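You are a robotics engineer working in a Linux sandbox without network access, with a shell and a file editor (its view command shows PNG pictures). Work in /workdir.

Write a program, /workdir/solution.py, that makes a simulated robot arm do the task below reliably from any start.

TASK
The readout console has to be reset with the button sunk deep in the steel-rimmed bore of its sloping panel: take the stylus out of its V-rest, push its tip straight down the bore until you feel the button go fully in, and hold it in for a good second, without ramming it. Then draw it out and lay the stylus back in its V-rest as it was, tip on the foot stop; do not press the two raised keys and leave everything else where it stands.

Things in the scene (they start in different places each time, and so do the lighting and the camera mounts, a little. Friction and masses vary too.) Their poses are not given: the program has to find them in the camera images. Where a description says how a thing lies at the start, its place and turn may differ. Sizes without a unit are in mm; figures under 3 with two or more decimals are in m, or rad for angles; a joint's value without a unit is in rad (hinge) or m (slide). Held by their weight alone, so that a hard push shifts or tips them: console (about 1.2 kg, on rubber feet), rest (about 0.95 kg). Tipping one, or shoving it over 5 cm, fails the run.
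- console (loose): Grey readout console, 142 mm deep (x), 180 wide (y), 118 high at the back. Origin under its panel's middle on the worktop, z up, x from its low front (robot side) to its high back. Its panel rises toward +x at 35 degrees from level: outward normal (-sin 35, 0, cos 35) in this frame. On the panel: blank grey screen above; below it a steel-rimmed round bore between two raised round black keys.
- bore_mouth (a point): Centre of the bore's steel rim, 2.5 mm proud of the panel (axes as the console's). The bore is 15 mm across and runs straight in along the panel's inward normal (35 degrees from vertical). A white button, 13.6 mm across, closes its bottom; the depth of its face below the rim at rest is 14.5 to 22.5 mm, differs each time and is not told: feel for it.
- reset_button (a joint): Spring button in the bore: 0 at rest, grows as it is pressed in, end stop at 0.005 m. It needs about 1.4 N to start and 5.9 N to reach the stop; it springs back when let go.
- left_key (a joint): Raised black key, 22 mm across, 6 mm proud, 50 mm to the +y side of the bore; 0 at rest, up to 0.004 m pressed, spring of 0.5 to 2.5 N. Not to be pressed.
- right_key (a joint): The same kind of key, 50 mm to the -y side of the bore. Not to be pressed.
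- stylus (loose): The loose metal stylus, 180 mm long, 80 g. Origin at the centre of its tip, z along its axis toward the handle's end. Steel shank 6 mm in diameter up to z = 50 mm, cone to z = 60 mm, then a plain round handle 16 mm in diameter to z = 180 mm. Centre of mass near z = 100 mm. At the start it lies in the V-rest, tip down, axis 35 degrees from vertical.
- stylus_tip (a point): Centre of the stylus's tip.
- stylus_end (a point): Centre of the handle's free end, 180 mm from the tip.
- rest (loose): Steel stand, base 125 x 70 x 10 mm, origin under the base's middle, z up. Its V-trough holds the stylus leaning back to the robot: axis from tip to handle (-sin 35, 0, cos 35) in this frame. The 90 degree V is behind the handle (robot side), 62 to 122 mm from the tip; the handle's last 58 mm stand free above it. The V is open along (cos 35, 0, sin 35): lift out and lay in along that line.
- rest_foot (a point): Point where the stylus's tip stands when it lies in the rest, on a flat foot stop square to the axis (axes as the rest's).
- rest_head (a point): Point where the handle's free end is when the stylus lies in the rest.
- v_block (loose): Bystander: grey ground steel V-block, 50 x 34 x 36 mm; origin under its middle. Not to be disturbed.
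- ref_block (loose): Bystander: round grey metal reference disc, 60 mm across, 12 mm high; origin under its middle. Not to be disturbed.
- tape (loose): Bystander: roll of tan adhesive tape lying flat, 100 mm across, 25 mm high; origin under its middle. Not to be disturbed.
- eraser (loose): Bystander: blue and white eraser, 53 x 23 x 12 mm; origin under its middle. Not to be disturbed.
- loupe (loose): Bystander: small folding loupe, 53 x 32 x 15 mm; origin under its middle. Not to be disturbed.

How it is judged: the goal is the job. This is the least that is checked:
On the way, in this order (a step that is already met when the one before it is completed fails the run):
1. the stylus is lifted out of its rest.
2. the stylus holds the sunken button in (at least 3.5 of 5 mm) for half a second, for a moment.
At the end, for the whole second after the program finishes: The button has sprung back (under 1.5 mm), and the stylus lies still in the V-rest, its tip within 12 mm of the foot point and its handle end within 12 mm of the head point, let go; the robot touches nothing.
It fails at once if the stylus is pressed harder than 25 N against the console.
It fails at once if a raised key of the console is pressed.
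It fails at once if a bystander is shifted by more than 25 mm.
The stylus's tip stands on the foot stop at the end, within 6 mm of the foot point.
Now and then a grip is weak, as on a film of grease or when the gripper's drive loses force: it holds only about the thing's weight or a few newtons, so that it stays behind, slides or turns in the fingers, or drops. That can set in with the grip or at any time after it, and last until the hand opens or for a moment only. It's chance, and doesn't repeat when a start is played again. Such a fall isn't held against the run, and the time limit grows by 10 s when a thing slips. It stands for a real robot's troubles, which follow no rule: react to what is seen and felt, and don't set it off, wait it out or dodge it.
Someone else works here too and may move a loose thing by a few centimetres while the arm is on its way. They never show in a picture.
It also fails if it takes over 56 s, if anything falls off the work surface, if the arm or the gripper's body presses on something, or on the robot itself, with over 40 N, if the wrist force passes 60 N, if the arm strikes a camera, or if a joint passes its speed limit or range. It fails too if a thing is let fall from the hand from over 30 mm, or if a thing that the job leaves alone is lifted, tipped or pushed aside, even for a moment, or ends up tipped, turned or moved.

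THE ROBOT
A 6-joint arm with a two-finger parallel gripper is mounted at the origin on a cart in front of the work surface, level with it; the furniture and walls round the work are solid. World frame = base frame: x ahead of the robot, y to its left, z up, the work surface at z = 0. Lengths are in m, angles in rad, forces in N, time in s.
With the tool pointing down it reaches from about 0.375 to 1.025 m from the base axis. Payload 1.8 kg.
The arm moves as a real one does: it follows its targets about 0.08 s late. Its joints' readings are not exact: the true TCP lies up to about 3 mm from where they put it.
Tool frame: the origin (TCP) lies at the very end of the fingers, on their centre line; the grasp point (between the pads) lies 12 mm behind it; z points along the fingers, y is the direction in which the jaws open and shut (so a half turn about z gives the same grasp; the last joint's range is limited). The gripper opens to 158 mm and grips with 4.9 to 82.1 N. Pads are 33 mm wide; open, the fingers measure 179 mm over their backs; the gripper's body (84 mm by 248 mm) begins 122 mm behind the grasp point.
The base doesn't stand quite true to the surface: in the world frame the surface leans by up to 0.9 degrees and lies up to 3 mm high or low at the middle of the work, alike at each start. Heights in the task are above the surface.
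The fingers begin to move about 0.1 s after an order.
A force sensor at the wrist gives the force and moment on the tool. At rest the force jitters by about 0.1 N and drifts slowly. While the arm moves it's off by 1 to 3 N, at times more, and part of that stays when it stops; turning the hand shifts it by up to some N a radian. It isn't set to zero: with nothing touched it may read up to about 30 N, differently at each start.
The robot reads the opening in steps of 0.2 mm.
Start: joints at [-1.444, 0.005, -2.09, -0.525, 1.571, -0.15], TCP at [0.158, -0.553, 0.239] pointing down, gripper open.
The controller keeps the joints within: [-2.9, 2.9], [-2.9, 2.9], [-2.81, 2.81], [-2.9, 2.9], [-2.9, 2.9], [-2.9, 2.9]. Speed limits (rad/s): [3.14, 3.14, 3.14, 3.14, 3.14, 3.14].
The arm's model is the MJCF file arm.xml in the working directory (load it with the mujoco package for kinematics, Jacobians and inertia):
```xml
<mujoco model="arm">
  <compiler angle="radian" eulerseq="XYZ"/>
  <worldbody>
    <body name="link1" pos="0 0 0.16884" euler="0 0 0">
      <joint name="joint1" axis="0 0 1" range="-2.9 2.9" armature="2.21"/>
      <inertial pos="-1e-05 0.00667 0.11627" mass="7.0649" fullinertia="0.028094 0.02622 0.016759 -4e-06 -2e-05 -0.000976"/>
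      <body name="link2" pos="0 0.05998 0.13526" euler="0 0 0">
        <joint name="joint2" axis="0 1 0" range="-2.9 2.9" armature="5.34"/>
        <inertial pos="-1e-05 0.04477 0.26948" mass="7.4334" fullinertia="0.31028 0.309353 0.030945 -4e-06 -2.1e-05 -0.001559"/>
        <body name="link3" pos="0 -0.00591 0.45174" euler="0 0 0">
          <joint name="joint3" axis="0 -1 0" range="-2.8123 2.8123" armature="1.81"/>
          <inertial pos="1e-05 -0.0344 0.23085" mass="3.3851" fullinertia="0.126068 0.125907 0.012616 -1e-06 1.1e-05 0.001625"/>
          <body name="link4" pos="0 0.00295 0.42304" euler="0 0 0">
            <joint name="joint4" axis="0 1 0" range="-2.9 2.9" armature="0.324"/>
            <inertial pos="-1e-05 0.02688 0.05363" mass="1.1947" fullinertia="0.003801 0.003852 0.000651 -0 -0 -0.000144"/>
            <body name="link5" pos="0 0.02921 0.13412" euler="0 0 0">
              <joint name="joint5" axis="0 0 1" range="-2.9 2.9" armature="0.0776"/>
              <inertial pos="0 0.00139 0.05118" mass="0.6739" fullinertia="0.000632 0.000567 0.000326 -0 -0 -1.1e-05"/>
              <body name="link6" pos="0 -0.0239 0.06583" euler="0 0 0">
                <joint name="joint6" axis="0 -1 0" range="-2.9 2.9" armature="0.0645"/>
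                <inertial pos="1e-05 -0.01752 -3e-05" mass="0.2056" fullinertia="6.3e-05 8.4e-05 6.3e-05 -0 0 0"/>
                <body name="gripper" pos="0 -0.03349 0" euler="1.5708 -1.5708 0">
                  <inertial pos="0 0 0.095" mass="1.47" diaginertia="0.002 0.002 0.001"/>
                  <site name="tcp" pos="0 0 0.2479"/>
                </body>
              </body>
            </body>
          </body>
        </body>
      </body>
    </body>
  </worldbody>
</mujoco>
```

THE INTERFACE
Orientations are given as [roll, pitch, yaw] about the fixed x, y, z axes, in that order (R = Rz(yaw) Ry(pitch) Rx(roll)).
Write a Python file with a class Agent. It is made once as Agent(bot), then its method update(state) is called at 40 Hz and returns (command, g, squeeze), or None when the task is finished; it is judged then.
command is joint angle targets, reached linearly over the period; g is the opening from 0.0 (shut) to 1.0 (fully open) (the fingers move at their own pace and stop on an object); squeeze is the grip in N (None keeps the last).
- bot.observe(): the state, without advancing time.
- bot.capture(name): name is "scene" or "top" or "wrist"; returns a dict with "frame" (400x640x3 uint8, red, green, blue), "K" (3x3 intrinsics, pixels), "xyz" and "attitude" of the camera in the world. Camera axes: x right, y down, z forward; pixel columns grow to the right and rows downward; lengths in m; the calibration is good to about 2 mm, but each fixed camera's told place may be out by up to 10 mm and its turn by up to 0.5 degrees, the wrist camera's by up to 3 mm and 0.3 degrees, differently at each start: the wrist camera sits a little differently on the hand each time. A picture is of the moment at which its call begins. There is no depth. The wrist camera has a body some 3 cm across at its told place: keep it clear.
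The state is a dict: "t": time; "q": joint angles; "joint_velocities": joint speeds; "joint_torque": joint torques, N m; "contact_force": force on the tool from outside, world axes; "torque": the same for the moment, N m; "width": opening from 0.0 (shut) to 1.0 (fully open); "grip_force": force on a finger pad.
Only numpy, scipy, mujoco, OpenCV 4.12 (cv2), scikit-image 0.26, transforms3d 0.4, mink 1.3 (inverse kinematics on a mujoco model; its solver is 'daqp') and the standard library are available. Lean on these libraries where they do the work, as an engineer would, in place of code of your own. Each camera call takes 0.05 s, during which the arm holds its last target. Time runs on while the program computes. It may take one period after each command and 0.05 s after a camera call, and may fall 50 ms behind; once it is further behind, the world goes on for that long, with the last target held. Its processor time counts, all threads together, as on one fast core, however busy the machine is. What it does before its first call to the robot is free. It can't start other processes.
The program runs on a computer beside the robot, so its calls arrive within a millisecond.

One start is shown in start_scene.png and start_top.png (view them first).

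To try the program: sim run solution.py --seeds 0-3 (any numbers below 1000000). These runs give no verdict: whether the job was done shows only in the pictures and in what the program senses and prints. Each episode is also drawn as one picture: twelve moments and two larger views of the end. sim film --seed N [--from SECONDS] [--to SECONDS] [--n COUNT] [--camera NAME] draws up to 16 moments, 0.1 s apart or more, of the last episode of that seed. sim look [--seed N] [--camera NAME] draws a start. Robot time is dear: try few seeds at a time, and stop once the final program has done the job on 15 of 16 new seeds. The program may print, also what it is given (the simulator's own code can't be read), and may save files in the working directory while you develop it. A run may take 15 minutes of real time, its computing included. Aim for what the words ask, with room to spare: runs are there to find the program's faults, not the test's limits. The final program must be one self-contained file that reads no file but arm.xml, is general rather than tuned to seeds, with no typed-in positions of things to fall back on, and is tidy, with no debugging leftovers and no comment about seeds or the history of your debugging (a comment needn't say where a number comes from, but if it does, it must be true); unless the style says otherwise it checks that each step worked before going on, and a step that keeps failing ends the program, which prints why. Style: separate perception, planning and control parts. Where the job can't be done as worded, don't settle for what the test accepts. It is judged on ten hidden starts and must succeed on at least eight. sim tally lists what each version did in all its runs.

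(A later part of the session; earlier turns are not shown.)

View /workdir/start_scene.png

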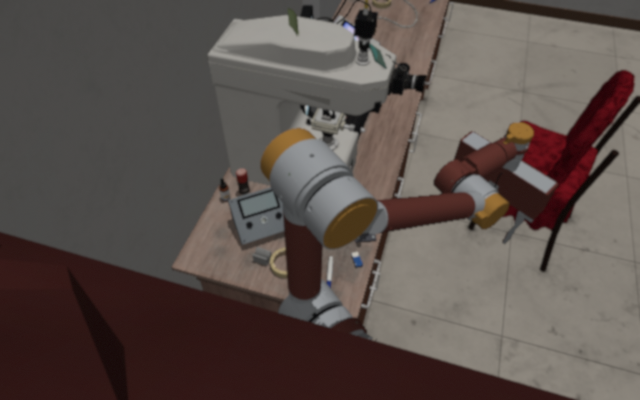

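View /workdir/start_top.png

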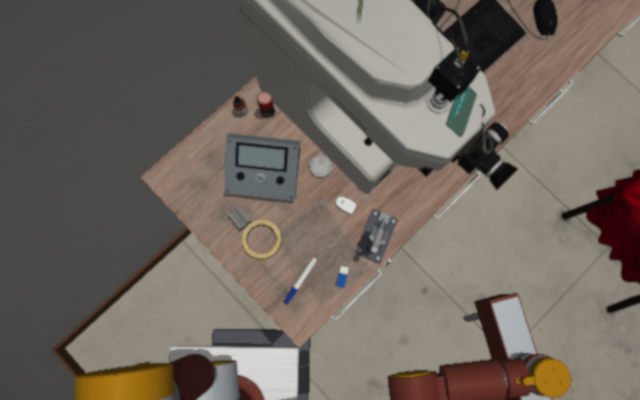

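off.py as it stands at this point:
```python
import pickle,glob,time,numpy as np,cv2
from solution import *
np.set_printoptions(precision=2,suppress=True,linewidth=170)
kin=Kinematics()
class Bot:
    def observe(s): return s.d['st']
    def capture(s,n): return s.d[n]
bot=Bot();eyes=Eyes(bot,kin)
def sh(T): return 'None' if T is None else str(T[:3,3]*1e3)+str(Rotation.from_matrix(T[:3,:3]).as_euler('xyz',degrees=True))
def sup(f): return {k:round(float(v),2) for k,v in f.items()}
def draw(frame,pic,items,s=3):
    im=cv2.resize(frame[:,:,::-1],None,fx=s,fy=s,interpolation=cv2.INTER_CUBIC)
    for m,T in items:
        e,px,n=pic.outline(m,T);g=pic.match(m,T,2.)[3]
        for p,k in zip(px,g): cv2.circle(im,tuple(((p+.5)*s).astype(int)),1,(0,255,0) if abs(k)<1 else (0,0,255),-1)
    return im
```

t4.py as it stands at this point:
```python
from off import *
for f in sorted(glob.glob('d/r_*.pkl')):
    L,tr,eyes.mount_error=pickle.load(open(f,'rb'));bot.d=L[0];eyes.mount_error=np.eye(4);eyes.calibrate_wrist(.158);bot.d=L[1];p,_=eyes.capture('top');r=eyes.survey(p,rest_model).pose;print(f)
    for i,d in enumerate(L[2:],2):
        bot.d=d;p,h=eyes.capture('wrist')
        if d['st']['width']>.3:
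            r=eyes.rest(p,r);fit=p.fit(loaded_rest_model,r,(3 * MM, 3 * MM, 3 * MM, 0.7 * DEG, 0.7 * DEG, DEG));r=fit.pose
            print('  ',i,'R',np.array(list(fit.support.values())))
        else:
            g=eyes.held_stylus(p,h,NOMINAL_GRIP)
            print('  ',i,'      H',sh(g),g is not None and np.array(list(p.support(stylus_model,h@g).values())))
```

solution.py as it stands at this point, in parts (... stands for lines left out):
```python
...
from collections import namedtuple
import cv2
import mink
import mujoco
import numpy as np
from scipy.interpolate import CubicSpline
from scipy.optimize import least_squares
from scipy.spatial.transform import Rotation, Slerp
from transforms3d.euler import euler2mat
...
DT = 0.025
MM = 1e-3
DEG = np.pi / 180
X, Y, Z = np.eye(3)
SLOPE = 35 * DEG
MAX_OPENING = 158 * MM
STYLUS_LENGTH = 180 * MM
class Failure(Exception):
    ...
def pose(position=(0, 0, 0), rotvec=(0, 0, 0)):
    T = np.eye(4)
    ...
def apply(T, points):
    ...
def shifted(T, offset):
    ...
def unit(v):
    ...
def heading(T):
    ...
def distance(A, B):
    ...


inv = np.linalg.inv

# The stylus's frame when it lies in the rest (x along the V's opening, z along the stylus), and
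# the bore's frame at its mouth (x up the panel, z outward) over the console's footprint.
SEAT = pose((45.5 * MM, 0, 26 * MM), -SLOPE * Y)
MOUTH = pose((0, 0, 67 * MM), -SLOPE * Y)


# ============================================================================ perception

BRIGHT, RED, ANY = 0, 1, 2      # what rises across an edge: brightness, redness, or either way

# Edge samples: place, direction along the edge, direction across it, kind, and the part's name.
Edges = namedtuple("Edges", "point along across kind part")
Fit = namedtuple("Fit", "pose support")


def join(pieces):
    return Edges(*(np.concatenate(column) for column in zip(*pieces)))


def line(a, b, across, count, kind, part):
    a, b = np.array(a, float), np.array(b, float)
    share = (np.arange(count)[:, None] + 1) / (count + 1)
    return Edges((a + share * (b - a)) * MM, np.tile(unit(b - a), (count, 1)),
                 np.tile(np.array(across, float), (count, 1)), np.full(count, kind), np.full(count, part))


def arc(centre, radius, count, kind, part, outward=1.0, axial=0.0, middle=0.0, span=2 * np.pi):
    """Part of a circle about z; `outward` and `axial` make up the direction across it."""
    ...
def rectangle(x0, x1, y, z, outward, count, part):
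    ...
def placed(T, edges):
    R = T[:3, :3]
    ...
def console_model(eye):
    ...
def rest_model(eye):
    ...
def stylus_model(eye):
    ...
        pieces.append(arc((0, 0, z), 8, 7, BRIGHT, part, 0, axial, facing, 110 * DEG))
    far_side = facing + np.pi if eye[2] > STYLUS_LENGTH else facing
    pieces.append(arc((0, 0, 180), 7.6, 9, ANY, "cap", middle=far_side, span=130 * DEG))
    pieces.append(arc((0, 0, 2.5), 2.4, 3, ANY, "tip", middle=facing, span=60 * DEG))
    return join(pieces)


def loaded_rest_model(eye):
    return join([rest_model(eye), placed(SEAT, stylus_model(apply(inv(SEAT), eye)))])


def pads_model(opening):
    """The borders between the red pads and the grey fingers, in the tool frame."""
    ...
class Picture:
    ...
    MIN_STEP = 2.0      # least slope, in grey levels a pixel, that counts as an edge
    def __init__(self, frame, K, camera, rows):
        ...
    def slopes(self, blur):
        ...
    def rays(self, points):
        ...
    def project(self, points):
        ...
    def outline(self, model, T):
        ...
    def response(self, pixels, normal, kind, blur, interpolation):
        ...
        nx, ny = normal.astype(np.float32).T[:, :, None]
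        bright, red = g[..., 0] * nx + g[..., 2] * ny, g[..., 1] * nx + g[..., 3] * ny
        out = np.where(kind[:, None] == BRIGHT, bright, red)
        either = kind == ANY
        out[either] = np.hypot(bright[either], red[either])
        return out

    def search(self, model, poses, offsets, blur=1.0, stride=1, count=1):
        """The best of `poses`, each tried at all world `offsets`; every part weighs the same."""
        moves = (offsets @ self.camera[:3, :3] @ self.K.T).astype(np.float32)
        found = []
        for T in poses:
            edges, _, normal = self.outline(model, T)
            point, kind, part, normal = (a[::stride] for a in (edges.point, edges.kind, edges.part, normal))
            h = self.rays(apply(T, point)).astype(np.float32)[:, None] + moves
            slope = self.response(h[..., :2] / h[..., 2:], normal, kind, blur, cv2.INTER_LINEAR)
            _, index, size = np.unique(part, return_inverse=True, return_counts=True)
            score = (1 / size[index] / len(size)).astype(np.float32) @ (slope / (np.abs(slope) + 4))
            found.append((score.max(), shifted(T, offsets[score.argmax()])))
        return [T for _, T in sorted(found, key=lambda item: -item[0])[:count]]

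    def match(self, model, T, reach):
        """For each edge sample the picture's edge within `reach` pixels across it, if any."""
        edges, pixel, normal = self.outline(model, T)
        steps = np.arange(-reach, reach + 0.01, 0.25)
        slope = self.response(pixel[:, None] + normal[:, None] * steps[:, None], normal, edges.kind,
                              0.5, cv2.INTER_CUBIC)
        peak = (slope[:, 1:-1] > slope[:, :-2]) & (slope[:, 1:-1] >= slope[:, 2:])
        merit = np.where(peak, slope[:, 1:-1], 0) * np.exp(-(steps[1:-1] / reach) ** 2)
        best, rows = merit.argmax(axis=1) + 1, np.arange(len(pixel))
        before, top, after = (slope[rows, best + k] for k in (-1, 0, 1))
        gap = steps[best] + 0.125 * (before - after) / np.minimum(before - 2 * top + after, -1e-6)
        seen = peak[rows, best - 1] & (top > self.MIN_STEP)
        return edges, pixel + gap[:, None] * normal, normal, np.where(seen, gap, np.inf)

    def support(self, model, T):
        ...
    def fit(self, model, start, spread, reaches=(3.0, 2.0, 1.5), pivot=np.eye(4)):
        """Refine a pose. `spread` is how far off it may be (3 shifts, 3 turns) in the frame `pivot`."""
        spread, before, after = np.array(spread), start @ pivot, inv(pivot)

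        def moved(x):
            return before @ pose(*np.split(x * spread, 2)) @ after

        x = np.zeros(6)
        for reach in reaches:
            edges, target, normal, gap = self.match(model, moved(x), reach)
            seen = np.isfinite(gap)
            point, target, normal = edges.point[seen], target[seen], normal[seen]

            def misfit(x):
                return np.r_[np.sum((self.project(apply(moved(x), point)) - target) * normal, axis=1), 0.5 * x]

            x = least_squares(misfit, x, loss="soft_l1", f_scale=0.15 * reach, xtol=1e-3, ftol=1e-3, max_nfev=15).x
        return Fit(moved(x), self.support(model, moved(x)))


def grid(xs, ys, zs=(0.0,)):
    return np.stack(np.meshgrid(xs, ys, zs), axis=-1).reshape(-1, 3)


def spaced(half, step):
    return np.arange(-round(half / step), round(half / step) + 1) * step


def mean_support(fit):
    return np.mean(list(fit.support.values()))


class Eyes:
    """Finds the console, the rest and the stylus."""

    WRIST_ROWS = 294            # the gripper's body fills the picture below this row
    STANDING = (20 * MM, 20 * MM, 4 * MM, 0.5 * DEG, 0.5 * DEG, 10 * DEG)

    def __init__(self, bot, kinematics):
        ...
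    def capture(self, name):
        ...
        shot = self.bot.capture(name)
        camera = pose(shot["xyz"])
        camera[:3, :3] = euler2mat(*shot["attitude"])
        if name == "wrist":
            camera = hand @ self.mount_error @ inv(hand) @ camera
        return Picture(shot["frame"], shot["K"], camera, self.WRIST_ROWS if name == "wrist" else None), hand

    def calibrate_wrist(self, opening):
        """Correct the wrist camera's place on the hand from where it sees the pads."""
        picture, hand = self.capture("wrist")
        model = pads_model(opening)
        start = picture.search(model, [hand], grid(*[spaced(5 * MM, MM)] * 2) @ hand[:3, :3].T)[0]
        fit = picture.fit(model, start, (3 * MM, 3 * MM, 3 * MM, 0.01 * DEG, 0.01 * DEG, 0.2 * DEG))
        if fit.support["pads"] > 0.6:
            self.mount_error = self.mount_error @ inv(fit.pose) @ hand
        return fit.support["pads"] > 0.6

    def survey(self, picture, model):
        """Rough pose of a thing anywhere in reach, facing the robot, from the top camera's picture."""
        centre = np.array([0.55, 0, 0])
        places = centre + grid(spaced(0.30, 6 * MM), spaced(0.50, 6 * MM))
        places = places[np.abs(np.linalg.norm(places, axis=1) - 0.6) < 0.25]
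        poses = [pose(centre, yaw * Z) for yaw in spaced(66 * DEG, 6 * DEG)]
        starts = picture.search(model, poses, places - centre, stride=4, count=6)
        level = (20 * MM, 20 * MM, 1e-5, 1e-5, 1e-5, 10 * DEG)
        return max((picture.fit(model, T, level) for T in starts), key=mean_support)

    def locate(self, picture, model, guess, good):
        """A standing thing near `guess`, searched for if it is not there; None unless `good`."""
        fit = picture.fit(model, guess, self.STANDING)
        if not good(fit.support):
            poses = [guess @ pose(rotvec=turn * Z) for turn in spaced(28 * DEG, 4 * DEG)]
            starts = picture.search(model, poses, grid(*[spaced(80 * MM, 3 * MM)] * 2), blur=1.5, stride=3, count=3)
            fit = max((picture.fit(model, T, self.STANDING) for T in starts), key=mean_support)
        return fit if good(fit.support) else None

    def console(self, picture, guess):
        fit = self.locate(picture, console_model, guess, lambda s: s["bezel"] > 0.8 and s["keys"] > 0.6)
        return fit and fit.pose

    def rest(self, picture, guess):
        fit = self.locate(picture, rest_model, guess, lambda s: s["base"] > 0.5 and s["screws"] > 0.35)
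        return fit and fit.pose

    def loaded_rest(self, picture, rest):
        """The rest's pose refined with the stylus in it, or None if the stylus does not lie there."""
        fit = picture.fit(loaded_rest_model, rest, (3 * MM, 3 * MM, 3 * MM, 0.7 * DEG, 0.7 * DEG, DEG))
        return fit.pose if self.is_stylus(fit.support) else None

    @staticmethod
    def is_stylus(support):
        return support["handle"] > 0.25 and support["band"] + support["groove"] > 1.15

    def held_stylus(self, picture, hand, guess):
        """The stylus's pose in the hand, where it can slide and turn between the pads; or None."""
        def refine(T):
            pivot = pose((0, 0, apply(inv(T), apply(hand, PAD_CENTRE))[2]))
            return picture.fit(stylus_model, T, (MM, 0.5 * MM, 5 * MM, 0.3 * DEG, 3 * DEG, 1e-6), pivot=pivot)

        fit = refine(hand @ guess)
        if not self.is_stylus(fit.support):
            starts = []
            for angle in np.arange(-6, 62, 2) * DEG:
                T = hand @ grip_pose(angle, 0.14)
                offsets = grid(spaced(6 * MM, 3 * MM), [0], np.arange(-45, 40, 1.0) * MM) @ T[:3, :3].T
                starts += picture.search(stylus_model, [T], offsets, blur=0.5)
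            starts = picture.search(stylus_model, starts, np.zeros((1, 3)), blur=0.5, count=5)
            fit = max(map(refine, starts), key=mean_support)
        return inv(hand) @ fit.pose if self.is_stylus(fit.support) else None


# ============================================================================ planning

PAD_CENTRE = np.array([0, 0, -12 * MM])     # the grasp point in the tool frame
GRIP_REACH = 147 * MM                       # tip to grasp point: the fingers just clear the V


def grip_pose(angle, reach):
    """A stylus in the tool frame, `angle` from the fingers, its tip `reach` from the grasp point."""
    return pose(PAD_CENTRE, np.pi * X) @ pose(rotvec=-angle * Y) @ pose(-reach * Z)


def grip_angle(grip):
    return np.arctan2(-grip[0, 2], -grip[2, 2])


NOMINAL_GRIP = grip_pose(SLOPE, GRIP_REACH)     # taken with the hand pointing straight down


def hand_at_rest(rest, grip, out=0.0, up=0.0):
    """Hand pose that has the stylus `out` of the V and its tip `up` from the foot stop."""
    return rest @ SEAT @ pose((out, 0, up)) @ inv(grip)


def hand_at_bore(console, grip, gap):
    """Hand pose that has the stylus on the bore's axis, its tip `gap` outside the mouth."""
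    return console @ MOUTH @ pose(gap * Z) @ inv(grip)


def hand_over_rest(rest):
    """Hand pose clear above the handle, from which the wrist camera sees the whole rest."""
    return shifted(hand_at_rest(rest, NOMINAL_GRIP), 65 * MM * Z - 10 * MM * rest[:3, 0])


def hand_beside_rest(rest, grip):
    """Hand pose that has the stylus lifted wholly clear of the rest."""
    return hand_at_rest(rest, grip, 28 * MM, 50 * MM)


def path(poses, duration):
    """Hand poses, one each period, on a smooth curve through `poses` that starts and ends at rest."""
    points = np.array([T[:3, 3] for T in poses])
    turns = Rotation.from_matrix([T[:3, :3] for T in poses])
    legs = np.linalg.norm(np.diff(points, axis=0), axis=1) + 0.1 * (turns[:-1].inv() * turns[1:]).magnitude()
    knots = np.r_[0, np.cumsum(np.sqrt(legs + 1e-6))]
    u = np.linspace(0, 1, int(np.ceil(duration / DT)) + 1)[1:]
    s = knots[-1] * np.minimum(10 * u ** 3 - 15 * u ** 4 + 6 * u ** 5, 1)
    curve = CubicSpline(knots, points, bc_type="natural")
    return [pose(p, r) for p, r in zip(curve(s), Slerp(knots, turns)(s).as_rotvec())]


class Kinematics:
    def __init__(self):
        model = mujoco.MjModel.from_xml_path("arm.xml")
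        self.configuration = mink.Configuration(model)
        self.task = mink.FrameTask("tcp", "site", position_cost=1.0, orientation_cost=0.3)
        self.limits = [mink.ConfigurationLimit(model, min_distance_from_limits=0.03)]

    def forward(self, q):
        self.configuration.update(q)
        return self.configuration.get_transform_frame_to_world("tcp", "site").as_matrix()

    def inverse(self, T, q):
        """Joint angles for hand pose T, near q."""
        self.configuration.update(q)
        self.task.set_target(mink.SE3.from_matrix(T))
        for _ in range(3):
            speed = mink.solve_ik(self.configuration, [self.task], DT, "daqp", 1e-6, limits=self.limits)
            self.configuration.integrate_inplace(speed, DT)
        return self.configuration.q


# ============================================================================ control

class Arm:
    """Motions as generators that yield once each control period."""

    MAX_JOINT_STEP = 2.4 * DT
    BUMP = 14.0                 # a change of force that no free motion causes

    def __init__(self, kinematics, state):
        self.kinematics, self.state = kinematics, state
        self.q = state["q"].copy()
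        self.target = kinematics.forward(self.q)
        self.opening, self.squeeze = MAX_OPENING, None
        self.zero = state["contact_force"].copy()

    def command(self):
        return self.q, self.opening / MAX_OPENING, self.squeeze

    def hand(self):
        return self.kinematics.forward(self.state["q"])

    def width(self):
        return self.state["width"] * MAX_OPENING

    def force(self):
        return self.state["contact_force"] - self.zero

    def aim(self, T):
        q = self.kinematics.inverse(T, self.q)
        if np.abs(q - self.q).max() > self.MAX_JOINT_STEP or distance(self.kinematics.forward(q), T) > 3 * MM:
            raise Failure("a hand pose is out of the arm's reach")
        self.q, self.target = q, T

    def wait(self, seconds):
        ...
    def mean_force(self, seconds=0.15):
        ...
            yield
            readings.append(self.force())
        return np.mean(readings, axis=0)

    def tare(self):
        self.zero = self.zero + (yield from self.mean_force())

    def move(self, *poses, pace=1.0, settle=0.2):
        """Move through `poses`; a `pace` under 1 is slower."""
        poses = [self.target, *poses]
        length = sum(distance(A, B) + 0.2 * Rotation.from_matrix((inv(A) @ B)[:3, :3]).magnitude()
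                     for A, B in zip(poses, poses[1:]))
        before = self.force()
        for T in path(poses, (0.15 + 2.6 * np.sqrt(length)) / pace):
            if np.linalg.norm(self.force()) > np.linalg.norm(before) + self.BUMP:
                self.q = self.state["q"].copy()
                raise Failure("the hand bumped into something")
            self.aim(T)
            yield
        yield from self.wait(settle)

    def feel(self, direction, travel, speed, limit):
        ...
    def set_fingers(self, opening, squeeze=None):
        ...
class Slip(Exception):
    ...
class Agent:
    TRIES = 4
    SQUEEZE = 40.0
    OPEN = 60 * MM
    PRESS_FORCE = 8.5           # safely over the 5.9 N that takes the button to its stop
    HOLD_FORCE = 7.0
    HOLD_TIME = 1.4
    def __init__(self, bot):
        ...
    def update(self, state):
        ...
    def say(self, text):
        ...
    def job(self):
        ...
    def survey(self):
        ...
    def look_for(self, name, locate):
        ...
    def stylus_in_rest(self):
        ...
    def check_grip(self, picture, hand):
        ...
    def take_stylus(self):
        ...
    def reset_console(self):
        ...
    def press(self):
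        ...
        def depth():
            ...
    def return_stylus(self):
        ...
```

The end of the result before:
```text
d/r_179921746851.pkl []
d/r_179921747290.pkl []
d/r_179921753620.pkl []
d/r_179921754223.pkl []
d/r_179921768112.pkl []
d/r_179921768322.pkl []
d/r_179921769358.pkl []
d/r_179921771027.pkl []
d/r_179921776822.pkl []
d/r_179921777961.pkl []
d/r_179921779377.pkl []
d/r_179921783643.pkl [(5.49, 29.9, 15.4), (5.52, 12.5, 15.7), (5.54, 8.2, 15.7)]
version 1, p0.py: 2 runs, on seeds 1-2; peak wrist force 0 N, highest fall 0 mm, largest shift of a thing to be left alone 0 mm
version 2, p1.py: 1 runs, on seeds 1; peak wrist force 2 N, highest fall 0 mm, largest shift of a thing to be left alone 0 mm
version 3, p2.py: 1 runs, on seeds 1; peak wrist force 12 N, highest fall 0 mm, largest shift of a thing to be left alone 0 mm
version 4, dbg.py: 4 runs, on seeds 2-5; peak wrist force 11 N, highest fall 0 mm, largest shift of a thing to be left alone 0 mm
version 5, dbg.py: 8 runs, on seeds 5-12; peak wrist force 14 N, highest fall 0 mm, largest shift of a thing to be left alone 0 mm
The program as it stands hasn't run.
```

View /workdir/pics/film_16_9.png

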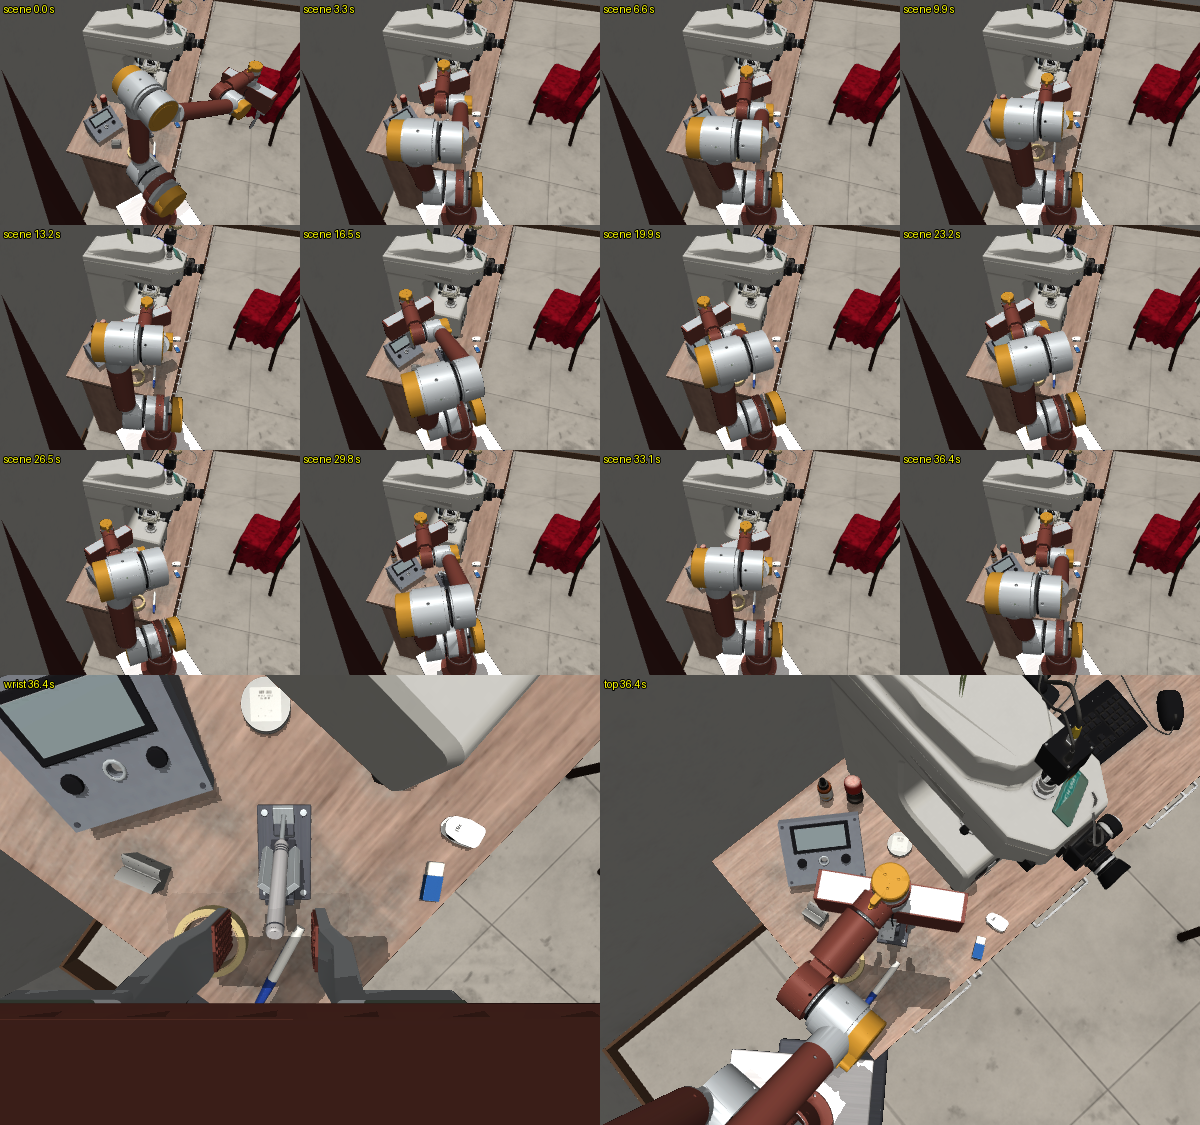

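```bash
cd /workdir; python - <<'E'
s=open('solution.py').read()

# ---- perception
a=s.index('    def search(self, model, poses');b=s.index('    def match(self')
s=s[:a]+'''    def scores(self, model, T, offsets=np.zeros((1, 3)), blur=0.5, stride=1):
        """How well the model fits at T shifted by each world offset; every part weighs the same."""
        edges, _, normal = self.outline(model, T)
        point, kind, part, normal = (a[::stride] for a in (edges.point, edges.kind, edges.part, normal))
        moves = (offsets @ self.camera[:3, :3] @ self.K.T).astype(np.float32)
        h = self.rays(apply(T, point)).astype(np.float32)[:, None] + moves
        slope = self.response(h[..., :2] / h[..., 2:], normal, kind, blur, cv2.INTER_LINEAR)
        _, index, size = np.unique(part, return_inverse=True, return_counts=True)
        return (1 / size[index] / len(size)).astype(np.float32) @ (slope / (np.abs(slope) + 4))

    def search(self, model, poses, shifts, count=1, **options):
        """The `count` best of `poses`, each at the best of the `shifts` along its own axes."""
        found = []
        for T in poses:
            offsets = shifts @ T[:3, :3].T
            scores = self.scores(model, T, offsets, **options)
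            found.append((scores.max(), shifted(T, offsets[scores.argmax()])))
        return [T for _, T in sorted(found, key=lambda item: -item[0])[:count]]

'''+s[b:]
s=s.replace('''        return Fit(moved(x), self.support(model, moved(x)))
''','''        return Fit(moved(x), self.support(model, moved(x)), self.scores(model, moved(x))[0])
''').replace('"pose support")','"pose support score")')
s=s.replace('''def mean_support(fit):
    return np.mean(list(fit.support.values()))
''','''def best(fits):
    return max(fits, key=lambda fit: fit.score)
''')
s=s.replace("best, rows = merit.argmax","index, rows = merit.argmax").replace("slope[rows, best + k]","slope[rows, index + k]").replace("steps[best]","steps[index]").replace("peak[rows, best - 1]","peak[rows, index - 1]")
a=s.index('    def calibrate_wrist');b=s.index('# ============================================================================ planning')
s=s[:a]+'''    def calibrate_wrist(self, opening):
        """Correct the wrist camera's place on the hand from where it sees the pads; False if it doesn't."""
        picture, hand = self.capture("wrist")
        model = pads_model(opening)
        start, = picture.search(model, [hand], grid(spaced(6 * MM, MM), spaced(6 * MM, MM)), blur=1.0)
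        fit = picture.fit(model, start, (3 * MM, 3 * MM, 3 * MM, FIXED, FIXED, 0.2 * DEG))
        if fit.support["pads"] < 0.6:
            return False
        self.mount_error = self.mount_error @ inv(fit.pose) @ hand
        return True

    @staticmethod
    def survey(picture, model):
        """Rough pose of a thing that stands anywhere in reach and faces the robot; or None."""
        bearings, radii = np.meshgrid(spaced(60 * DEG, 0.6 * DEG), np.arange(0.35, 0.85, 6 * MM))
        places = np.c_[(radii * np.cos(bearings)).ravel(), (radii * np.sin(bearings)).ravel(), 0 * radii.ravel()]
        centre, starts = places.mean(axis=0), []
        for yaw in spaced(66 * DEG, 6 * DEG):
            T = pose(centre, yaw * Z)
            starts += picture.search(model, [T], apply(inv(T), places), blur=1.0, stride=4)
        starts = picture.search(model, starts, grid(spaced(4 * MM, 2 * MM), spaced(4 * MM, 2 * MM)), 5, blur=1.0)
        fit = best(picture.fit(model, T, (20 * MM, 20 * MM, FIXED, FIXED, FIXED, 10 * DEG)) for T in starts)
        return fit.pose if np.mean(list(fit.support.values())) > 0.5 else None

    def locate(self, picture, model, guess, least):
        """A standing thing at or near `guess` whose parts have at `least` the given support; or None."""
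        def good(fit):
            return all(fit.support[part] > share for part, share in least.items())

        fit = picture.fit(model, guess, self.STANDING)
        if not good(fit):
            poses = [guess @ pose(rotvec=turn * Z) for turn in spaced(28 * DEG, 4 * DEG)]
            shifts = grid(spaced(80 * MM, 3 * MM), spaced(80 * MM, 3 * MM))
            starts = picture.search(model, poses, shifts, 3, blur=1.5, stride=3)
            fit = best(picture.fit(model, T, self.STANDING) for T in starts)
        return fit.pose if good(fit) else None

    def console(self, picture, guess):
        return self.locate(picture, console_model, guess, {"bezel": 0.8, "keys": 0.6})

    def rest(self, picture, guess):
        return self.locate(picture, rest_model, guess, {"base": 0.58, "screws": 0.4})

    @staticmethod
    def loaded_rest(picture, rest):
        """The rest's pose refined with the stylus in it, or None if the stylus does not lie there."""
        fit = picture.fit(loaded_rest_model, rest, (3 * MM, 3 * MM, 3 * MM, 0.7 * DEG, 0.7 * DEG, DEG))
        stylus = picture.fit(stylus_model, fit.pose @ SEAT, (2 * MM, MM, MM, 0.3 * DEG, DEG, FIXED))
        seated = is_stylus(stylus) and distance(stylus.pose, fit.pose @ SEAT) < 4.5 * MM
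        return fit.pose if seated else None

    @staticmethod
    def held_stylus(picture, hand, guess):
        """The stylus's pose in the hand, where it can slide and turn between the pads."""
        def refine(T):
            pivot = pose(apply(inv(T), apply(hand, GRASP_POINT))[2] * Z)
            return picture.fit(stylus_model, T, (MM, 0.5 * MM, 5 * MM, 0.3 * DEG, 3 * DEG, FIXED), pivot=pivot)

        poses = [hand @ grip_pose(angle, GRIP_REACH) for angle in np.arange(-6, 92, 2) * DEG]
        shifts = grid(spaced(6 * MM, 3 * MM), [0], np.arange(-48, 45) * MM)
        unmoved = refine(hand @ guess)
        moved = best(map(refine, picture.search(stylus_model, poses, shifts, 4)))
        return inv(hand) @ (moved if moved.score > unmoved.score + 0.04 else unmoved).pose

    @staticmethod
    def fallen_stylus(picture, centre):
        """The stylus lying flat on the worktop round the point `centre`; or None."""
        poses = [lying_pose(centre, yaw) for yaw in np.arange(0, 360, 3) * DEG]
        shifts = grid([0], spaced(0.26, 2.5 * MM), spaced(0.26, 8 * MM))
        starts = picture.search(stylus_sides, poses, shifts, 12, blur=1.2, stride=2)
        starts = picture.search(stylus_model, starts, grid([0], spaced(2 * MM, MM), spaced(60 * MM, MM)), 5)
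        spread = (MM, 5 * MM, 5 * MM, 3 * DEG, 0.5 * DEG, FIXED)
        fit = best(picture.fit(stylus_model, T, spread, pivot=pose(STYLUS_LENGTH / 2 * Z)) for T in starts)
        return fit.pose if is_stylus(fit) and fit.support["handle"] > 0.5 else None


'''+s[b:]
s=s.replace('''def loaded_rest_model(eye):''','''def stylus_sides(eye):
    edges = stylus_model(eye)
    return Edges(*(column[np.isin(edges.part, ("handle", "shank"))] for column in edges))


def loaded_rest_model(eye):''')
s=s.replace('''class Eyes:''','''def is_stylus(fit):
    return fit.support["band"] + fit.support["groove"] > 1.15


class Eyes:''')
s=s.replace('''# Edge samples: place''','''FIXED = 1e-6                    # the spread of a pose coordinate that a fit leaves alone

# Edge samples: place''')
s=s.replace('''BRIGHT, RED, ANY = 0, 1, 2      # what rises across an edge: brightness, redness, or either way

''','''BRIGHT, RED, ANY = 0, 1, 2      # what rises across an edge: brightness, redness, or either way
''')
s=s.replace('''MOUTH = pose((0, 0, 67 * MM), -SLOPE * Y)
''','''MOUTH = pose((0, 0, 67 * MM), -SLOPE * Y)

GRASP_POINT = np.array([0, 0, -12 * MM])    # in the tool frame
GRIP_REACH = 147 * MM                       # tip to grasp point: the fingers just clear the V


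def grip_pose(angle, reach):
    """A stylus in the tool frame, `angle` from the fingers, its tip `reach` from the grasp point."""
    return pose(GRASP_POINT, np.pi * X) @ pose(rotvec=-angle * Y) @ pose(-reach * Z)


def grip_angle(grip):
    return np.arctan2(-grip[0, 2], -grip[2, 2])


def lying_pose(middle, yaw):
    """A stylus flat on the worktop, its middle over `middle`, its tip toward `yaw`, its x up."""
    return pose(middle + 8 * MM * Z, yaw * Z) @ pose(STYLUS_LENGTH / 2 * X, -np.pi / 2 * Y)
''')

# ---- planning
a=s.index('PAD_CENTRE = np.array');b=s.index('def path(poses')
s=s[:a]+'''NOMINAL_GRIP = grip_pose(SLOPE, GRIP_REACH)     # taken with the hand pointing straight down
PINCH_POINT = np.array([10.5, 0, -6]) * MM      # the pads' front corner, on which a stylus can swing
PINCH_REACH = STYLUS_LENGTH - 6 * MM


def centred(grip):
    """The same grip with the stylus in the plane midway between the pads, where closing puts it."""
    return pose(grip[:3, 3] * (1, 0, 1)) @ pose(rotvec=np.pi * X) @ pose(rotvec=-grip_angle(grip) * Y)


def swung(grip, angle, pivot=GRASP_POINT):
    """The grip after the stylus has turned about `pivot` to `angle` from the fingers."""
    return pose(pivot, (angle - grip_angle(grip)) * Y) @ pose(-pivot) @ grip


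def upright_hand(position, yaw):
    return pose(position, yaw * Z) @ pose(rotvec=np.pi * X)


def hand_at_rest(rest, grip, out=0.0, up=0.0):
    """Hand pose that has the stylus `out` of the V and its tip `up` from the foot stop."""
    return rest @ SEAT @ pose((out, 0, up)) @ inv(grip)


def hand_at_bore(console, grip, gap):
    """Hand pose that has the stylus on the bore's axis, its tip `gap` outside the mouth."""
    return console @ MOUTH @ pose(gap * Z) @ inv(grip)


def hand_over_rest(rest):
    """Hand pose clear above the handle, from which the wrist camera sees the whole rest."""
    return shifted(hand_at_rest(rest, NOMINAL_GRIP), 65 * MM * Z - 10 * MM * rest[:3, 0])


def hand_beside_rest(rest, grip):
    """Hand pose that has the stylus lifted wholly clear of the rest."""
    return hand_at_rest(rest, grip, 28 * MM, 50 * MM)


def hand_over_trough(rest, grip, height):
    """Upright hand that has the tip of a dangling stylus `height` above the V's upper half."""
    hand = hand_at_rest(rest, NOMINAL_GRIP)
    tip = apply(rest @ SEAT, (4 * MM, 0, 102 * MM)) + height * Z
    return shifted(hand, tip - apply(hand, grip[:3, 3]))


def hand_between(rest, console):
    """Upright hand high over the open worktop between the rest and the console."""
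    x, y, _ = (hand_over_rest(rest) + hand_at_bore(console, NOMINAL_GRIP, 60 * MM))[:3, 3] / 2
    radius = max(np.hypot(x, y), 0.42)
    bearing = np.arctan2(y, x)
    return upright_hand((radius * np.cos(bearing), radius * np.sin(bearing), 0.25), bearing)


def hand_at_fallen(stylus):
    """Upright hand that pinches a lying stylus's end, turned as far toward its tip as the wrist goes."""
    end = apply(stylus, PINCH_REACH * Z)
    neutral = np.arctan2(end[1], end[0]) - 0.17
    turn = (heading(stylus) - neutral + np.pi) % (2 * np.pi) - np.pi
    return upright_hand(end, neutral + np.clip(turn, -2.75, 2.75)) @ pose(-PINCH_POINT)


def turn_on_the_spot(hand, other):
    """Upright poses that turn `hand`, which faces outward, to the yaw of `other`."""
    turn = Rotation.from_matrix(other[:3, :3] @ hand[:3, :3].T).as_rotvec()[2]
    if turn > 2.75:
        turn -= 2 * np.pi
    return [hand @ pose(rotvec=-share * turn * Z) for share in (0.5, 1.0)]


def raising_arc(hand):
    """Hand poses that raise a pinched end about the tip until the stylus has the rest's slope."""
    return [hand @ pose(PINCH_REACH * np.array([1 - np.cos(rise), 0, -np.sin(rise)]))
            for rise in np.linspace(0, np.pi / 2 - SLOPE, 6)[1:]]


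'''+s[b:]

# ---- control and job
a=s.index('    def move(self, *poses')
s=s[:a]+'''    def move(self, *poses, pace=1.0, settle=0.2, limit=BUMP):
        """Move through `poses`; a `pace` under 1 is slower. Stops at a force of `limit`."""
        poses = [self.target, *poses]
        length = sum(distance(A, B) + 0.2 * Rotation.from_matrix((inv(A) @ B)[:3, :3]).magnitude()
                     for A, B in zip(poses, poses[1:]))
        limit += np.linalg.norm(self.force())
        for T in path(poses, (0.3 + 2.5 * np.sqrt(length)) / pace):
            if np.linalg.norm(self.force()) > limit:
                self.q = self.state["q"].copy()
                self.target = self.hand()
                raise Bump("the hand bumped into something")
            self.aim(T)
            yield
        yield from self.wait(settle)

    def settle(self):
        """Wait, not for long, until the hand has caught up with its target."""
        for _ in self.wait(0.6):
            if distance(self.hand(), self.target) < 0.7 * MM:
                return
            yield

    def feel(self, direction, travel, speed, limit):
        """Creep along `direction`, giving way sideways, until it resists with `limit`; True if it did."""
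        force = self.force()
        for _ in self.wait(travel / speed):
            force = (force + self.force()) / 2
            if -force @ direction > limit:
                return True
            sideways = force - (force @ direction) * direction
            give = sideways * max(0.0, 1 - 0.5 / max(np.linalg.norm(sideways), 1e-6)) * self.COMPLIANCE
            self.aim(shifted(self.target, (direction * speed + np.clip(give, -5 * MM, 5 * MM)) * DT))
            yield
        return False

    def set_fingers(self, opening, squeeze=None):
        """Order an opening and wait until the fingers stand still."""
        self.opening, self.squeeze = opening, squeeze
        yield from self.wait(0.25)
        for _ in range(20):
            width = self.width()
            yield from self.wait(0.075)
            if abs(self.width() - width) < 0.5 * MM:
                return


# ============================================================================ the job

class Slip(Exception):
    """The fingers do not hold the stylus as they took it."""


class Agent:
    TRIES = 4
    SQUEEZE = 40.0
    LIGHT_SQUEEZE = 4.9         # lets the stylus turn between the pads
    OPEN = 70 * MM
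    PRESS_FORCE = 8.5           # safely over the 5.9 N that takes the button to its stop
    HOLD_FORCE = 7.0
    HOLD_TIME = 1.4

    def __init__(self, bot):
        kinematics = Kinematics()
        self.eyes = Eyes(bot, kinematics)
        self.arm = Arm(kinematics, bot.observe())
        self.console = self.rest = None
        self.grip = None            # the stylus in the tool frame, while it is held
        self.seen_grip = None       # the same as the wrist camera sees it, to tell a slip by
        self.pressed = False
        self.steps = self.job()

    def update(self, state):
        self.arm.state = state
        try:
            next(self.steps)
        except StopIteration:
            return None
        except Failure as reason:
            self.say(f"giving up: {reason}")
            return None
        return self.arm.command()

    def say(self, text):
        print(f"{self.arm.state['t']:5.1f} s  {text}")

    def job(self):
        self.survey()
        for _ in range(2 * self.TRIES):
            try:
                if self.grip is not None:
                    yield from self.lay_back()
                elif not (yield from self.inspect_rest()):
                    yield from self.retrieve_stylus()
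                elif self.pressed:
                    self.say("done: the stylus lies in its rest")
                    return
                else:
                    yield from self.take_stylus()
                    yield from self.reset_console()
                    yield from self.lay_back()
            except Slip as reason:
                self.say(f"slip: {reason}")
        raise Failure("too many setbacks")

    # -------------------------------------------------------------------- looking

    def survey(self):
        if not any(self.eyes.calibrate_wrist(self.arm.width()) for _ in range(self.TRIES)):
            raise Failure("the wrist camera does not see the finger pads")
        for _ in range(self.TRIES):
            picture, _ = self.eyes.capture("top")
            self.console, self.rest = (self.eyes.survey(picture, model) for model in (console_model, rest_model))
            if self.console is not None and self.rest is not None:
                return
        raise Failure("the top camera does not show both the console and the rest")

    def look_at(self, name):
        """Update the "console" or the "rest"; returns the picture, the hand's pose and the thing's shift."""
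        for _ in range(self.TRIES):
            picture, hand = self.eyes.capture("wrist")
            before = getattr(self, name)
            found = getattr(self.eyes, name)(picture, before)
            if found is not None:
                setattr(self, name, found)
                return picture, hand, distance(found, before)
        raise Failure(f"the wrist camera does not find the {name}")

    def stylus_in_rest(self):
        for _ in range(self.TRIES):
            picture, _, _ = self.look_at("rest")
            rest = self.eyes.loaded_rest(picture, self.rest)
            if rest is not None:
                self.rest = rest
                return True
        return False

    def check_held(self):
        if self.arm.width() < 10 * MM:
            self.grip = None
            raise Slip("the stylus has left the hand")

    def check_grip(self, picture, hand):
        self.check_held()
        seen = self.eyes.held_stylus(picture, hand, self.seen_grip)
        if distance(centred(seen), centred(self.seen_grip)) > 3.5 * MM:
            self.grip, self.seen_grip = centred(seen), seen
            raise Slip(f"the stylus has moved in the fingers, now at {grip_angle(seen) / DEG:.0f} degrees")

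    def check_firm_grip(self, picture, hand):
        self.check_grip(picture, hand)
        if self.arm.state["grip_force"] < self.SQUEEZE / 2:
            raise Slip("the grip has lost its force")

    # -------------------------------------------------------------------- taking the stylus

    def inspect_rest(self):
        """With the hand empty, go over the rest; returns whether the stylus lies in it."""
        arm = self.arm
        arm.opening = self.OPEN
        rise = hand_over_rest(self.rest)[2, 3] - arm.target[2, 3]
        via = [shifted(arm.target, rise * Z)] if rise > 20 * MM else []
        yield from arm.move(*via, hand_over_rest(self.rest))
        return self.stylus_in_rest()

    def take_stylus(self):
        arm = self.arm
        for _ in range(self.TRIES):
            if distance(arm.target, hand_over_rest(self.rest)) > 20 * MM:
                yield from self.inspect_rest()
            planned = self.rest
            yield from arm.move(hand_at_rest(planned, NOMINAL_GRIP))
            yield from arm.settle()
            if self.stylus_in_rest() and distance(self.rest, planned) < 3 * MM:
                break
        else:
            raise Failure("the stylus does not stay where it was seen")
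        yield from arm.set_fingers(0.0, self.SQUEEZE)
        self.check_held()
        picture, hand = self.eyes.capture("wrist")
        self.grip = centred(inv(hand) @ self.rest @ SEAT)
        self.seen_grip = self.eyes.held_stylus(picture, hand, self.grip)
        try:
            if distance(centred(self.seen_grip), self.grip) > 5 * MM:
                raise Slip("the stylus was knocked out of line as the fingers closed")
            yield from arm.move(hand_at_rest(self.rest, self.grip, 10 * MM, 6 * MM))
            self.check_firm_grip(*self.eyes.capture("wrist"))
        except Slip:
            yield from arm.tare()
            way_back = hand[:3, 3] - arm.target[:3, 3]
            yield from arm.feel(unit(way_back), np.linalg.norm(way_back), 8 * MM, 1.5)
            yield from self.release()
            raise
        self.say("stylus taken")

    def release(self):
        yield from self.arm.set_fingers(self.OPEN)
        self.grip = None

    # -------------------------------------------------------------------- pressing the button

    def reset_console(self):
        arm = self.arm
        yield from arm.move(hand_beside_rest(self.rest, self.grip), hand_at_bore(self.console, self.grip, 60 * MM))
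        picture, hand, _ = self.look_at("console")
        self.check_firm_grip(picture, hand)
        for _ in range(self.TRIES):
            yield from arm.move(hand_at_bore(self.console, self.grip, 16 * MM))
            picture, hand, shift = self.look_at("console")
            self.check_firm_grip(picture, hand)
            if shift < 3 * MM:
                yield from arm.move(hand_at_bore(self.console, self.grip, 9 * MM), settle=0.1)
                yield from arm.settle()
                outside = arm.target
                self.pressed = yield from self.press()
                yield from arm.move(outside, pace=0.6, settle=0.1)
                if self.pressed:
                    return
            yield from arm.move(arm.target @ self.grip @ pose(25 * MM * Z) @ inv(self.grip))
            picture, hand, _ = self.look_at("console")
            self.check_firm_grip(picture, hand)
        raise Failure("the stylus does not get the button in")

    def press(self):
        """Feel down the bore to the button's end stop and hold it there; returns whether that worked."""
        arm = self.arm
        mouth = self.console @ MOUTH
        axis = mouth[:3, 2]

        def tip_depth():
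            return -apply(inv(mouth), (arm.hand() @ self.grip)[:3, 3])[2]

        yield from arm.tare()
        touch, held, next_look = tip_depth(), 0.0, -np.inf
        for _ in arm.wait(10.0):
            push, depth = arm.force() @ axis, tip_depth()
            if push < 1.0:
                touch = depth
            if next_look < depth < MM:
                next_look = depth + 2 * MM
                if self.look_at("console")[2] > 3 * MM:
                    self.say("the console has been moved")
                    return False
            if np.linalg.norm(arm.force()) > 2.5 and depth < 9 * MM:
                self.say("the tip missed the bore")
                return False
            if depth > 34 * MM or depth - touch > 10 * MM:
                break
            if push > self.PRESS_FORCE or (held and push > self.HOLD_FORCE):
                held += DT
                if held >= self.HOLD_TIME:
                    self.say(f"held {push:.1f} N, {depth / MM:.1f} mm deep, {(depth - touch) / MM:.1f} mm past first touch")
                    return depth - touch > 4 * MM
            else:
                held = 0.0
                speed = np.interp(push, (1.0, 5.0), (10 * MM, 3.5 * MM))
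                arm.aim(shifted(arm.target, -axis * speed * DT))
            yield
        self.say("no end stop was felt")
        return False

    # -------------------------------------------------------------------- laying the stylus back

    def lay_back(self):
        arm = self.arm
        self.check_grip(*self.eyes.capture("wrist"))
        dangling = grip_angle(self.grip) < SLOPE - 8 * DEG
        if grip_angle(self.grip) > SLOPE + 18 * DEG:
            raise Failure("the stylus lies too flat in the fingers to be laid in its rest")
        goal = hand_over_trough(self.rest, self.grip, 30 * MM) if dangling else hand_beside_rest(self.rest, self.grip)
        via = [arm.target @ self.grip @ pose(50 * MM * Z) @ inv(self.grip)] if distance(arm.target, goal) > 0.12 else []
        yield from arm.move(*via, goal)
        picture, hand, _ = self.look_at("rest")
        self.check_grip(picture, hand)
        yield from self.slide_in() if dangling else self.lay_in()
        yield from self.release()
        self.say("stylus laid back")

    def lay_in(self):
        """Lay the stylus into the V until that is felt, then let it down onto the foot stop."""
        arm = self.arm
        for _ in range(self.TRIES):
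            yield from arm.move(hand_at_rest(self.rest, self.grip, 18 * MM, 12 * MM))
            picture, hand, shift = self.look_at("rest")
            self.check_grip(picture, hand)
            if shift > 3 * MM:
                continue
            yield from arm.move(hand_at_rest(self.rest, self.grip, 4 * MM, 4.5 * MM), pace=0.8)
            yield from arm.settle()
            if self.look_at("rest")[2] > 3 * MM:
                continue
            yield from arm.tare()
            seat = self.rest @ SEAT
            yield from arm.feel(-seat[:3, 0], 9 * MM, 4 * MM, 1.0)
            yield from arm.feel(-seat[:3, 2], 10 * MM, 4 * MM, 2.5)
            picture, hand, shift = self.look_at("rest")
            if shift < 4 * MM:
                return
            yield from arm.move(shifted(arm.target, 18 * MM * seat[:3, 0] + 12 * MM * seat[:3, 2]))
        raise Failure("the rest does not stay in place")

    def slide_in(self):
        """Set a dangling stylus's tip into the V, which swings it back into line, and slide it down."""
        arm = self.arm
        aligned = swung(self.grip, SLOPE)
        yield from arm.move(hand_over_trough(self.rest, self.grip, 0.0), settle=0)
        arm.squeeze = self.LIGHT_SQUEEZE
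        yield from arm.move(hand_at_rest(self.rest, aligned, 0, 72 * MM), pace=0.6, settle=0)
        yield from arm.move(hand_at_rest(self.rest, aligned, 0, 14 * MM), pace=0.6)
        yield from arm.feel(-(self.rest @ SEAT)[:3, 2], 24 * MM, 10 * MM, 3.0)

    # -------------------------------------------------------------------- after a drop

    def retrieve_stylus(self):
        """Pinch a fallen stylus by its end and raise that, so that it swings to the rest's slope."""
        arm = self.arm
        self.say("the stylus is not in its rest: looking for it on the worktop")
        arm.opening = MAX_OPENING
        overview = hand_between(self.rest, self.console)
        yield from arm.move(overview)
        middle = (self.rest + self.console)[:3, 3] / 2
        stylus = self.eyes.fallen_stylus(self.eyes.capture("wrist")[0], middle)
        if stylus is None:
            raise Failure("the stylus is neither in its rest nor seen lying on the worktop")
        arm.opening = 40 * MM
        pinch = hand_at_fallen(stylus)
        turn = turn_on_the_spot(overview, pinch)
        yield from arm.move(*turn, shifted(pinch, 0.17 * Z))
        stylus = self.eyes.fallen_stylus(self.eyes.capture("wrist")[0], apply(stylus, STYLUS_LENGTH / 2 * Z) - 8 * MM * Z)
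        if stylus is None:
            raise Failure("the fallen stylus is no longer in sight")
        pinch = hand_at_fallen(stylus)
        yield from arm.move(shifted(pinch, 0.14 * Z), settle=0)
        yield from arm.move(shifted(pinch, 6 * MM * Z), pace=0.8, limit=6.0)
        yield from arm.tare()
        if (yield from arm.feel(-Z, 6 * MM, 6 * MM, 2.0)):
            yield from arm.move(shifted(arm.target, 2 * MM * Z))
        yield from arm.set_fingers(0.0, self.LIGHT_SQUEEZE)
        self.check_held()
        yield from arm.move(*raising_arc(arm.target), pace=0.7)
        yield from arm.set_fingers(0.0, self.SQUEEZE)
        self.check_held()
        guess = pose(PINCH_POINT - GRASP_POINT) @ grip_pose(SLOPE, PINCH_REACH)
        self.seen_grip = self.eyes.held_stylus(*self.eyes.capture("wrist"), guess)
        self.grip = centred(self.seen_grip)
        self.say(f"stylus picked up, at {grip_angle(self.grip) / DEG:.0f} degrees")
        high = shifted(overview, 40 * MM * Z)
        yield from arm.move(shifted(arm.target, (high[2, 3] - arm.target[2, 3]) * Z),
                            *turn_on_the_spot(high, arm.target)[::-1], high)
'''
s=s.replace('''    BUMP = 14.0                 # a change of force that no free motion causes
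''','''    BUMP = 14.0                 # a change of force that no free motion causes
    COMPLIANCE = 2 * MM         # sideways speed for each newton while feeling
''')
s=s.replace("raise Bump(","raise Failure(").replace('''                self.q = self.state["q"].copy()
                self.target = self.hand()
''','')
open('solution.py','w').write(s)
E
cat > t4.py <<'E'
from off import *
for f in sorted(glob.glob('d/r_*.pkl')):
    L,tr,_=pickle.load(open(f,'rb'));bot.d=L[0];eyes.mount_error=np.eye(4);eyes.calibrate_wrist(.158);bot.d=L[1];p,_=eyes.capture('top');r=eyes.survey(p,rest_model);c=eyes.survey(p,console_model);print(f,sh(r),sh(c))
    g0=None;o=''
    for i,d in enumerate(L[2:],2):
        bot.d=d;p,h=eyes.capture('wrist')
        if d['st']['width']>.3:
            r=eyes.rest(p,r);l=eyes.loaded_rest(p,r);o+=' R' if l is not None else ' RFAIL';g0=None
        else:
            g=eyes.held_stylus(p,h,NOMINAL_GRIP if g0 is None else g0)
            if g0 is None:g0=g
            o+=' %.1f(%.2f)'%(distance(centred(g),centred(g0))*1e3,p.scores(stylus_model,h@g)[0])
    print(o)
E
OMP_NUM_THREADS=1 python t4.py
```

```text
d/r_179921746851.pkl [ 491.77 -237.91   -0.  ][ -0.   -0.  -33.5] [563.88 -19.73   0.  ][  0.    -0.   -12.22]
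 R
d/r_179921747290.pkl [ 394.82 -297.07   -0.  ][  0.     0.   -37.02] [537.81 -11.87  -0.  ][-0.   -0.   -8.92]
 R R
d/r_179921753620.pkl [ 446.63 -291.96   -0.  ][  0.     0.   -28.32] [532.22 -54.85  -0.  ][-0.   -0.    6.25]
 R R 0.0(0.68) 0.1(0.67) 0.7(0.67) 0.6(0.64) 0.3(0.68) 0.5(0.68) 0.2(0.68) R
d/r_179921754223.pkl [ 446.25 -248.5    -0.  ][  0.    0.  -35.2] [575.01   7.45  -0.  ][ -0.   -0.  -18.7]
 R R 0.0(0.67) 0.4(0.69) 0.2(0.70) 0.2(0.70) 0.3(0.70) 0.0(0.70) 1.3(0.65) R
d/r_179921768112.pkl [ 394.82 -297.07   -0.  ][  0.     0.   -37.02] [537.81 -11.87  -0.  ][-0.   -0.   -8.92]
 R R 0.0(0.71) 0.1(0.71) 0.2(0.71) 0.2(0.75) 0.3(0.75) 0.2(0.74) 0.1(0.72) R
d/r_179921768322.pkl [ 484.81 -259.33   -0.  ][  0.     0.   -21.73] [536.89 -29.56  -0.  ][-0.   -0.   -0.44]
 R R 0.0(0.69) 0.5(0.67) 0.9(0.75) 0.7(0.74) 1.2(0.73) 0.3(0.70) 0.6(0.70) R
d/r_179921769358.pkl [ 428.22 -288.98   -0.  ][ -0.     0.   -12.83] [558.58 -42.49  -0.  ][ -0.    -0.   -13.62]
 R R 0.0(0.65) 0.4(0.66) 0.3(0.67) 0.5(0.63) 0.5(0.64) 0.4(0.68) 0.2(0.65) R
d/r_179921771027.pkl [ 438.36 -306.18   -0.  ][-0.    0.   -7.47] [528.47 -81.31  -0.  ][ -0.     0.   -13.99]
 R R 0.0(0.71) 0.2(0.70) 0.5(0.67) 0.1(0.75) 1.1(0.72) 0.5(0.69) 0.1(0.74) 0.4(0.73) 0.6(0.71) 0.6(0.68) R
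d/r_179921776822.pkl [ 412.58 -292.52   -0.  ][ -0.     0.   -22.53] [508.49  27.18  -0.  ][ 0.    0.   -6.96]
 R R 0.0(0.64) 0.6(0.64) 0.2(0.66) 0.1(0.71) 0.1(0.70) 1.1(0.66) 0.2(0.65) R
d/r_179921777961.pkl [ 438.77 -250.98   -0.  ][ -0.    0.  -33.6] [539.85 -36.53  -0.  ][ -0.    0.  -17.2]
 R R 0.0(0.62) 0.7(0.69) 0.4(0.78) 0.6(0.76) 0.5(0.77) 0.6(0.65) 1.3(0.71) R
d/r_179921779377.pkl [ 430.47 -289.22   -0.  ][  0.     0.   -43.98] [580.56   4.52  -0.  ][ -0.    -0.   -22.11]
 R R 0.0(0.69) 0.1(0.70) 0.3(0.72) 0.2(0.74) 0.4(0.74) 0.2(0.75) 0.3(0.72) R
d/r_179921783643.pkl [ 486.69 -181.45   -0.  ][ 0.    0.   -3.89] [582.61  11.49  -0.  ][-0.   -0.   10.98]
 R R 0.0(0.65) 9.0(0.66) 9.2(0.64) 10.3(0.68) R R R 0.0(0.64) 0.5(0.66) 0.6(0.69) 0.7(0.69) 0.2(0.67) 0.8(0.70) 0.8(0.67) 0.5(0.71) 0.3(0.66) 1.4(0.67) R
```

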